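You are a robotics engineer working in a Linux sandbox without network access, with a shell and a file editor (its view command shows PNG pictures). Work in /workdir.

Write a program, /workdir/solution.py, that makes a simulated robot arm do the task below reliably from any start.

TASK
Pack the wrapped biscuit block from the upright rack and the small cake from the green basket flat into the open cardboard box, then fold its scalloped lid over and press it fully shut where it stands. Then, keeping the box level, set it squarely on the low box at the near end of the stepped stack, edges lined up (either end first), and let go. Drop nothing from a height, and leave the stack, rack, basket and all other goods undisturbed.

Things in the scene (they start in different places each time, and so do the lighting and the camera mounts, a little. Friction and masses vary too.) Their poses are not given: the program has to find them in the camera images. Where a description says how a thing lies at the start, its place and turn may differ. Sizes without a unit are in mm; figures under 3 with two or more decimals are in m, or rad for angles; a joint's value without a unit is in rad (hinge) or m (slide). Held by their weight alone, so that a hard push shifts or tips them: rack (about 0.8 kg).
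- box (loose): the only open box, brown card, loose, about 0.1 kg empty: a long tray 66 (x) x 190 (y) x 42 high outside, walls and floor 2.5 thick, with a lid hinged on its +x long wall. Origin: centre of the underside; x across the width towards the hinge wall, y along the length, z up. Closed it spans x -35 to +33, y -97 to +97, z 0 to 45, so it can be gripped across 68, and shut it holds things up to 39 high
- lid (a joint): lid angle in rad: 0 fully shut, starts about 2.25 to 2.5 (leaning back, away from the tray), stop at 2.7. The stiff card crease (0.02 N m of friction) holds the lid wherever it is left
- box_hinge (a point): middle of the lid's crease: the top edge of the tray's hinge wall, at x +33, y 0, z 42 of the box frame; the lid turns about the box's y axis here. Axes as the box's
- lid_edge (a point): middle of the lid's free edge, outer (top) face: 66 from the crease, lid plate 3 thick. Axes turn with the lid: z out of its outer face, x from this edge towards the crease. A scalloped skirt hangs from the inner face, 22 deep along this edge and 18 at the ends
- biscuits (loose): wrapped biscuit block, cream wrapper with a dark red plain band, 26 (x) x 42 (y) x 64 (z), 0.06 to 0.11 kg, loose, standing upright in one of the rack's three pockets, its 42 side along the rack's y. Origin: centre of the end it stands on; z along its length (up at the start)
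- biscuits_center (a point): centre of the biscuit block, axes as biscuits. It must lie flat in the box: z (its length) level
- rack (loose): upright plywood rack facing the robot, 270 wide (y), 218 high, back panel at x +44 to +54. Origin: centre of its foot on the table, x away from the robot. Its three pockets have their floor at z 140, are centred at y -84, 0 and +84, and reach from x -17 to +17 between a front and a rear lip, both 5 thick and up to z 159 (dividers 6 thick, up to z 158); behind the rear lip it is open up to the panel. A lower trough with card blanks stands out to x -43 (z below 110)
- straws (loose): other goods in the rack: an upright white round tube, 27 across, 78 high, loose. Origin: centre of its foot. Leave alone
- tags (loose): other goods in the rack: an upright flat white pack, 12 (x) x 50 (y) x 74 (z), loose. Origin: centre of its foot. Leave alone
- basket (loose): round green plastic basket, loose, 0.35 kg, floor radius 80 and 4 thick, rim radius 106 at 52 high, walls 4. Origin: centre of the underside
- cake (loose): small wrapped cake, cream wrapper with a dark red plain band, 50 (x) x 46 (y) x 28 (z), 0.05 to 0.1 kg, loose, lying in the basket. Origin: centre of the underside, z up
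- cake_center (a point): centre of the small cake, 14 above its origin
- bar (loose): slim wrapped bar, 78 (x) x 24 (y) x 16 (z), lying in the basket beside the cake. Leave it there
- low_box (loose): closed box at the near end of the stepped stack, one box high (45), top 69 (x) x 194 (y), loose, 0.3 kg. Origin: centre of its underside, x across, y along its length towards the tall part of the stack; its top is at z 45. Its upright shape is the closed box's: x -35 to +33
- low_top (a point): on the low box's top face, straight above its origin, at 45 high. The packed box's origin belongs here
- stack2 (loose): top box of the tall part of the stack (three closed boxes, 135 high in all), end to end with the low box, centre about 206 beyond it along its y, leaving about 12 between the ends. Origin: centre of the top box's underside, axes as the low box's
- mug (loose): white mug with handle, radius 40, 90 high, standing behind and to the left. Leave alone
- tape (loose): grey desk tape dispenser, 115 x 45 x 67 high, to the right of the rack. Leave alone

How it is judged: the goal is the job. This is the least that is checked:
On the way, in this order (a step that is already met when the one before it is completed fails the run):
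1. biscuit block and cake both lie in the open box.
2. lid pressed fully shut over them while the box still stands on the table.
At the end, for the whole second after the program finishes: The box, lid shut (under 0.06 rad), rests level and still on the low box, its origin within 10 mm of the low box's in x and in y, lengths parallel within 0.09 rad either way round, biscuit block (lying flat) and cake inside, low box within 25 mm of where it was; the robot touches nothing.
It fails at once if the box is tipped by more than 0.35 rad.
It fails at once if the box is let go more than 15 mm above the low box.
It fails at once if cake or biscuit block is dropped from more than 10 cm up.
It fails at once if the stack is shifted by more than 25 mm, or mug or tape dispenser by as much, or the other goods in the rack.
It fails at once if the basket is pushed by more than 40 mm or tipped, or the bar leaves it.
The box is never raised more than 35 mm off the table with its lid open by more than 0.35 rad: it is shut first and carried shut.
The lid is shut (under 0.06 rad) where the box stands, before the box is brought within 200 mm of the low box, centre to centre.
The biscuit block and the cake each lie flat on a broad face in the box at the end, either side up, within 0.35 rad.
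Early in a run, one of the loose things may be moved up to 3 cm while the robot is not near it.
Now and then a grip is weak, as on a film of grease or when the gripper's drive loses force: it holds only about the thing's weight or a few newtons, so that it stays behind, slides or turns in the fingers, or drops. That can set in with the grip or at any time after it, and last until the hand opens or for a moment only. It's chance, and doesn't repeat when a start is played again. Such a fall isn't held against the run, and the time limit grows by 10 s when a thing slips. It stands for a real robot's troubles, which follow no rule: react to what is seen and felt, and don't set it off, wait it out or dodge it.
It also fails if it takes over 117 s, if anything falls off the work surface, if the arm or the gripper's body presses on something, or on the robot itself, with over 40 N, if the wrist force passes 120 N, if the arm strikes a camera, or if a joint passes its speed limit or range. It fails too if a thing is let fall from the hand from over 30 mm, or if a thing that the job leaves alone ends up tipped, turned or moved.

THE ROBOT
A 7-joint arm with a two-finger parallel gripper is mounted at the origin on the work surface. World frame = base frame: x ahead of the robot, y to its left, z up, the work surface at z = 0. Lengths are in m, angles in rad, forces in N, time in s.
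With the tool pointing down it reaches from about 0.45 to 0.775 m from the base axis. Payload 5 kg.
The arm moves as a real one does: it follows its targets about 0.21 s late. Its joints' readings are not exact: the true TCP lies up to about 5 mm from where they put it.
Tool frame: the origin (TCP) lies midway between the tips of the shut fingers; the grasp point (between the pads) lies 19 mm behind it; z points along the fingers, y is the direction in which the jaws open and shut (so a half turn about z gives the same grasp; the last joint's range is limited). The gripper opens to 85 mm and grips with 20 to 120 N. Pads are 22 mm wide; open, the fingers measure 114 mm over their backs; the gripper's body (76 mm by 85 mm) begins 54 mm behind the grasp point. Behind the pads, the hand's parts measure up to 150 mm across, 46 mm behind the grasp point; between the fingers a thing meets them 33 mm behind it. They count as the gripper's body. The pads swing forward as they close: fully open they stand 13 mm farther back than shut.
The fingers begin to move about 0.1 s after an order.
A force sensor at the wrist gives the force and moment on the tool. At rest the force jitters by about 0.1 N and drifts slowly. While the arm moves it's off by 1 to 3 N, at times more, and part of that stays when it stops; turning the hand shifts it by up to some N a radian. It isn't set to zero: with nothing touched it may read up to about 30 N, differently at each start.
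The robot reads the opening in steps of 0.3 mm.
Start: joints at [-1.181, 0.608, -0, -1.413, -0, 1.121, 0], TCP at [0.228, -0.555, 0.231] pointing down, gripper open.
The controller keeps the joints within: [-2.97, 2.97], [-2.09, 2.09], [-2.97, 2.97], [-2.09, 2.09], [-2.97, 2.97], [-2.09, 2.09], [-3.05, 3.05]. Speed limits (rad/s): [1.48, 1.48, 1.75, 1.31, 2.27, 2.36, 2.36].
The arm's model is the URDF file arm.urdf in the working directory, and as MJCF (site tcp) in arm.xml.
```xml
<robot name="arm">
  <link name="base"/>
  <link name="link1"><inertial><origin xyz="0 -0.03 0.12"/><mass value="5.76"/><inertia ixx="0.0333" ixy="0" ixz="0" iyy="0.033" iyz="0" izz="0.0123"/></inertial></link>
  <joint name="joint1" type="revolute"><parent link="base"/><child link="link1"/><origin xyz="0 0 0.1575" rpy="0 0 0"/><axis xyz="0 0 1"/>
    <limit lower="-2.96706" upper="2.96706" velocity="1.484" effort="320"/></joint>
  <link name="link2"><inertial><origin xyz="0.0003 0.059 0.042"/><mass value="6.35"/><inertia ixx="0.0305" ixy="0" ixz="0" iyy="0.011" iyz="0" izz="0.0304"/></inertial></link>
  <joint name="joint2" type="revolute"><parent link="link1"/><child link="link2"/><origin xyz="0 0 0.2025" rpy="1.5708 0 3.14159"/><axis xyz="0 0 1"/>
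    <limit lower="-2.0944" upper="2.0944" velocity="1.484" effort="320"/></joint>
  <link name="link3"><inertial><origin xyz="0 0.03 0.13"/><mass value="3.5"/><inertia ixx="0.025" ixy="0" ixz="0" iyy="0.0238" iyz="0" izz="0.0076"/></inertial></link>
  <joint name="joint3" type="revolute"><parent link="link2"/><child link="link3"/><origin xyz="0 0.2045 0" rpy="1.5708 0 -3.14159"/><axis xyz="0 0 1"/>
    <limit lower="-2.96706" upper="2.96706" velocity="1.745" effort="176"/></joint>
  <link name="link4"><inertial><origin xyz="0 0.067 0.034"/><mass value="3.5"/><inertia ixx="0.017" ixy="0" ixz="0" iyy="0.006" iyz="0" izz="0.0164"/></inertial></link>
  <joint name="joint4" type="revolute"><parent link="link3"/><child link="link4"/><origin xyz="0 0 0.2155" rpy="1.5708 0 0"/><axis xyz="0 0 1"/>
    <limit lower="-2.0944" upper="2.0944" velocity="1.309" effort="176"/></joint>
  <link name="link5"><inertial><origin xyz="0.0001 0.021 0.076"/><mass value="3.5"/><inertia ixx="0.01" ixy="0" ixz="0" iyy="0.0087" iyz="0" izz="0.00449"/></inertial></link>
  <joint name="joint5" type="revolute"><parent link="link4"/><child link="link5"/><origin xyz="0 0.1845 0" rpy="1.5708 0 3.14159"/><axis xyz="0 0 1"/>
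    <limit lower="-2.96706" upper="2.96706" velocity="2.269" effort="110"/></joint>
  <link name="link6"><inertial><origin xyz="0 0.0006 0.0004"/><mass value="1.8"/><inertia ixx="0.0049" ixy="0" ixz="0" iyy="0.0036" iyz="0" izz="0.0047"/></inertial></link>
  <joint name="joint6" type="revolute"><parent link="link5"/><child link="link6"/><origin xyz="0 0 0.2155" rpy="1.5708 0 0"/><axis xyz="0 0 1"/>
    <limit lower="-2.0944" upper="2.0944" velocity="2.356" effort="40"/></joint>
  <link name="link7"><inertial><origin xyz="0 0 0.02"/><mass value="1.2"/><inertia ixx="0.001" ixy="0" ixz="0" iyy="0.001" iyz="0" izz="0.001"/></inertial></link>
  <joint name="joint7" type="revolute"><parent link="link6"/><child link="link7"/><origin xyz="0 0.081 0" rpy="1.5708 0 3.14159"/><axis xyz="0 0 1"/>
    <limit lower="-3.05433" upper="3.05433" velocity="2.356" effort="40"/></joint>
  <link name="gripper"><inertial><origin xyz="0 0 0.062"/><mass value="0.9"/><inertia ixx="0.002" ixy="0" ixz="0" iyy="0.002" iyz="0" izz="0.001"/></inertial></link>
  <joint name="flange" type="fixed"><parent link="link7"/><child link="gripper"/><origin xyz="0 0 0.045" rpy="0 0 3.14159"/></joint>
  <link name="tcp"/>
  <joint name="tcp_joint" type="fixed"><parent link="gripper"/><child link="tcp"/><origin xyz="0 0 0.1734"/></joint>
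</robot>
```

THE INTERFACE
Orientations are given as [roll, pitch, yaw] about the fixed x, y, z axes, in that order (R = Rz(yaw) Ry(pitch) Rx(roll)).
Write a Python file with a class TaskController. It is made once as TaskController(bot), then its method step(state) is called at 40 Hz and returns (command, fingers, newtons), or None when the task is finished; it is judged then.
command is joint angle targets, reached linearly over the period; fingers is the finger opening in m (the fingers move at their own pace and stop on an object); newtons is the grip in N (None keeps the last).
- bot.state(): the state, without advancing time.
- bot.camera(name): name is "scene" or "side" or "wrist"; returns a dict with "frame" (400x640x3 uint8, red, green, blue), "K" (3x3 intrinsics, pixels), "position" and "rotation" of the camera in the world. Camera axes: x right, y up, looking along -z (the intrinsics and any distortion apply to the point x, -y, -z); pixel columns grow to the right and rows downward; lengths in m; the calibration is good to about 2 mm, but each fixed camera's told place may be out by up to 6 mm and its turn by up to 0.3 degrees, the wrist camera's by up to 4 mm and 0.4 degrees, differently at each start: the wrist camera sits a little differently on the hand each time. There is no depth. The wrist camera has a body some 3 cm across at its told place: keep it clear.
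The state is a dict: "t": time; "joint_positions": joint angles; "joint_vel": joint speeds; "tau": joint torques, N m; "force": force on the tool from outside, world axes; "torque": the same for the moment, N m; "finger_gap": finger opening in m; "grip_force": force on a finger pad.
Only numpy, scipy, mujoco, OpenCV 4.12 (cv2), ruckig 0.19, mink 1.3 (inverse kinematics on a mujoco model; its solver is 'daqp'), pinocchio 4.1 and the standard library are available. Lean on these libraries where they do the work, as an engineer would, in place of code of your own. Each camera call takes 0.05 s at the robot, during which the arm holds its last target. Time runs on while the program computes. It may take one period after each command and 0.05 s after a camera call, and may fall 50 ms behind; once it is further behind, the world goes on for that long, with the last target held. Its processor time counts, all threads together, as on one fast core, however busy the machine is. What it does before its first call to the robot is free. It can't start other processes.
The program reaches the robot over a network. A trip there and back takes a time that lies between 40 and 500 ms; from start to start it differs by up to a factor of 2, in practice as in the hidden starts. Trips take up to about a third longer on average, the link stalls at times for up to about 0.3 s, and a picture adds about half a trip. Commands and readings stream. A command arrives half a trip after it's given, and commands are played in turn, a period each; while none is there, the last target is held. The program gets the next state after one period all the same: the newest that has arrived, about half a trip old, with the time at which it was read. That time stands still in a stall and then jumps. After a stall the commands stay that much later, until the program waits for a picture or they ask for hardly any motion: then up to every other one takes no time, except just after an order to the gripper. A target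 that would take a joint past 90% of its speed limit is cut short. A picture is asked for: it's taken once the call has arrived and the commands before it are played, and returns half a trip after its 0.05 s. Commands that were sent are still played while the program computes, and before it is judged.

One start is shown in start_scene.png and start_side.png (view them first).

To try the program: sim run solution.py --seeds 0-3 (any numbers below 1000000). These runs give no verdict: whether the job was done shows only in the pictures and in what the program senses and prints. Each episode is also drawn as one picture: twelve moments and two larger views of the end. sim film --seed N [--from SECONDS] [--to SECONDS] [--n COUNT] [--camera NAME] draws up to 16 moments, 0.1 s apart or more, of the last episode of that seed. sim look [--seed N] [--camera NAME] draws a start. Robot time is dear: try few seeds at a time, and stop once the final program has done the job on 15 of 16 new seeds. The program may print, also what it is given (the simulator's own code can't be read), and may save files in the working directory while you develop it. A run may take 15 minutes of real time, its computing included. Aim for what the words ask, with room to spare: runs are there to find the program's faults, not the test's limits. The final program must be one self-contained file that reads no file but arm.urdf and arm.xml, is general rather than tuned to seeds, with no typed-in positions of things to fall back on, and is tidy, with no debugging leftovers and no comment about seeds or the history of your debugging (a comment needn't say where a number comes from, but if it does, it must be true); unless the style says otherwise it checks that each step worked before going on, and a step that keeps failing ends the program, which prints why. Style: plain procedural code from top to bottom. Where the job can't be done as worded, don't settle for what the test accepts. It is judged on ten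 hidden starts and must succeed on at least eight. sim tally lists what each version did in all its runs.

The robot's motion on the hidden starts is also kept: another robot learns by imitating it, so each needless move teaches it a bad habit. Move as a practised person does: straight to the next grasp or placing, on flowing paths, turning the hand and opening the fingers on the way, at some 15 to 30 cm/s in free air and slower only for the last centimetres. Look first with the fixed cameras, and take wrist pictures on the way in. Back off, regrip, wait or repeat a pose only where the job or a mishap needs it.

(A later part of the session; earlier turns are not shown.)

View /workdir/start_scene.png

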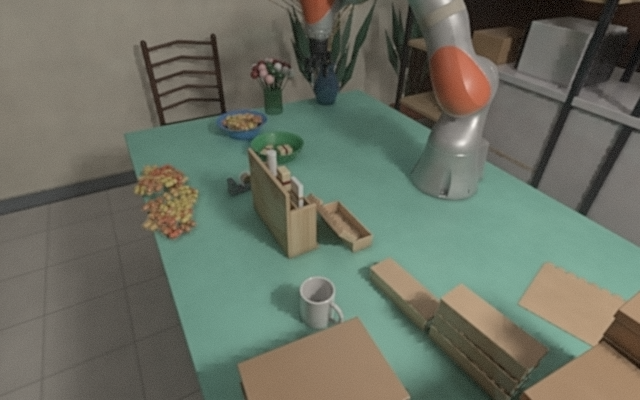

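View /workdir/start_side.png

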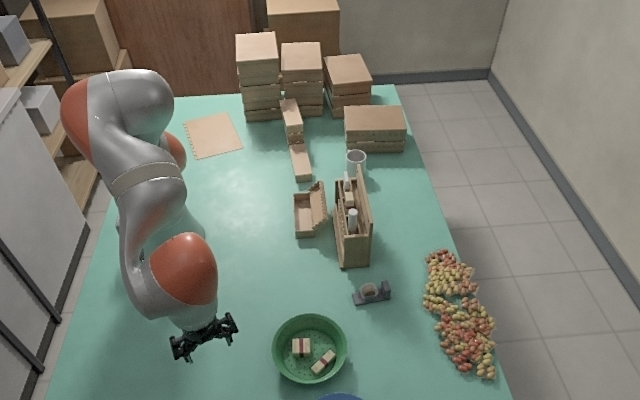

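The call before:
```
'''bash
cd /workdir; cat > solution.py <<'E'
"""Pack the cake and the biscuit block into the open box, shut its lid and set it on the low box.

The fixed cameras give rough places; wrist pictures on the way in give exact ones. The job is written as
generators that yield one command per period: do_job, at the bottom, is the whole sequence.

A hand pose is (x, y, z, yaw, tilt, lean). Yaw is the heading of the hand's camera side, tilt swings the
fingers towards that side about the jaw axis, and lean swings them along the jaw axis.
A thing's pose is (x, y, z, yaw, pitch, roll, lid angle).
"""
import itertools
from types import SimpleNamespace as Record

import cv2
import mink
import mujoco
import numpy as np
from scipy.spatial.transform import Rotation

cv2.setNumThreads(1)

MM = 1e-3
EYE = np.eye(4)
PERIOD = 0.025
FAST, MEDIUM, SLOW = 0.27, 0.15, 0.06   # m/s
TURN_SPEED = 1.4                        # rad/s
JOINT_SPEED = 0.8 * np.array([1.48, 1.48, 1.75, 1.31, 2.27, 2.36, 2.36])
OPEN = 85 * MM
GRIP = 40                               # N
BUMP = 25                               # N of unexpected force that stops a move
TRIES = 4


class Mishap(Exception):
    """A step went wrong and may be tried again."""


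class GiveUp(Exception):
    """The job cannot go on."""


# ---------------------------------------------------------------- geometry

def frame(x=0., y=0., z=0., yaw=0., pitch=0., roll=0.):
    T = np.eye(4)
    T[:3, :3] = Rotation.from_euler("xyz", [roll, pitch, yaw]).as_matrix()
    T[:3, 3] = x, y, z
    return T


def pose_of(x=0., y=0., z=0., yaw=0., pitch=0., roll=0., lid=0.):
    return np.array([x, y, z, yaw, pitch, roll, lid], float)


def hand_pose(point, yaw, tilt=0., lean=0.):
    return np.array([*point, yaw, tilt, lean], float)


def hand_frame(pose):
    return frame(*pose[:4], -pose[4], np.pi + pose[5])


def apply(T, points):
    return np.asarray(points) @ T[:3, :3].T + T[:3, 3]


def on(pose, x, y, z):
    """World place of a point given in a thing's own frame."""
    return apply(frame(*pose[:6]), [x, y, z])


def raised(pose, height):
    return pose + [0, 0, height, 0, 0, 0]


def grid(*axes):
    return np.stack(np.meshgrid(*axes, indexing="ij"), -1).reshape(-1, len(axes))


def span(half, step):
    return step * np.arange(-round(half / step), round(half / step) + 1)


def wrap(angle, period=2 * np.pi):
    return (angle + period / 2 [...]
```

View /workdir/pics/z.png

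```text
0 0.92 [ 0.698 -0.007 -0.089] [ 0.432  0.246 -0.148] [0.547 0.116 0.203] [ 0.534 -0.271] 0.0
1 0.87 [0.678 0.008 0.143] [0.461 0.225 0.23 ] [ 0.511 -0.125 -0.089] [ 0.506 -0.442] -0.084
2 0.93 [ 0.703 -0.018  0.054] [ 0.523  0.249 -0.254] [ 0.522  0.02  -0.117] [ 0.448 -0.381] 0.084
3 0.87 [0.681 0.122 0.22 ] [0.421 0.358 0.463] [0.547 0.076 0.139] [ 0.405 -0.242] -0.084
4 0.93 [ 0.722  0.005 -0.078] [0.431 0.25  0.028] [ 0.55  -0.128 -0.333] [ 0.391 -0.369] -0.084
5 0.88 [ 0.703  0.048 -0.016] [0.535 0.371 0.437] [ 0.545 -0.135  0.209] [ 0.504 -0.375] 0.084
6 0.84 [ 0.706 -0.065  0.057] [ 0.461  0.341 -0.205] [ 0.499 -0.11  -0.212] [ 0.477 -0.378] 0.0
7 0.82 [0.582 0.042 0.188] [ 0.441  0.362 -0.199] [ 0.445 -0.099 -0.058] [0.565 0.568] 0.0
8 0.82 [ 0.633 -0.019 -0.21 ] [0.49  0.367 0.47 ] [ 0.503  0.014 -0.041] [ 0.495 -0.369] -0.084
9 0.85 [ 0.698  0.055 -0.054] [0.509 0.39  0.405] [ 0.53  -0.15  -0.152] [ 0.389 -0.4  ] 0.0
10 0.87 [ 0.683 -0.088  0.101] [0.494 0.378 0.409] [ 0.511 -0.042 -0.019] [ 0.501 -0.428] -0.084
11 0.85 [0.718 0.014 0.114] [0.443 0.31  0.074] [0.715 0.483 0.016] [ 0.468 -0.379] 0.084
[ 0.50536038 -0.36637805] [ 0.50422202 -0.37529422] 2.6858928891482727 0.2045135498046875 [-0.00026025 -0.00853976  0.00018443]
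[-0.0019  0.0046  0.0011 -0.0093  0.      0.      0.    ] 0.8388354182243347 0.084 0.084 1.831103132842001 0.11531543731689453
low [5.33235325e-01 3.71942634e-01 1.51680866e-04 4.43992572e-01
 0.00000000e+00 0.00000000e+00 0.00000000e+00] 0.9626457095146179 [0.53491281 0.37106262 0.         0.43704743 0.         0.
 0.        ]
[ 0.50853906 -0.43570123] [ 0.50548178 -0.44248419] 2.596248567799142 0.298555850982666 [-0.00498817 -0.00452025  0.00014802]
[ 0.002   0.0032 -0.0002  0.0022  0.      0.      0.    ] 0.9043875336647034 -0.084 -0.084 1.9997170521121737 0.18133282661437988
low [4.68614227e-01 2.27298330e-01 3.13762400e-04 2.27132095e-01
 0.00000000e+00 0.00000000e+00 0.00000000e+00] 0.9940229654312134 [0.46078746 0.22485256 0.         0.22914991 0.         0.
 0.        ]
[ 0.49682339 -0.35464764] [ 0.49492926 -0.36929333] 2.841527737978327 0.209625244140625 [-4.77996284e-03 -1.39965950e-02  8.96717049e-05]
[-0.002   0.0061 -0.0005 -0.0027  0.      0.      0.    ] 0.7092515826225281 -0.084 -0.084 1.9132176662806337 0.12790250778198242
low [ 4.84477434e-01  3.67710689e-01 -1.19898407e-04  4.69884148e-01
  0.00000000e+00  0.00000000e+00  0.00000000e+00] 0.9459812641143799 [0.49026323 0.36653509 0.         0.47113386 0.         0.
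 0.        ]
```

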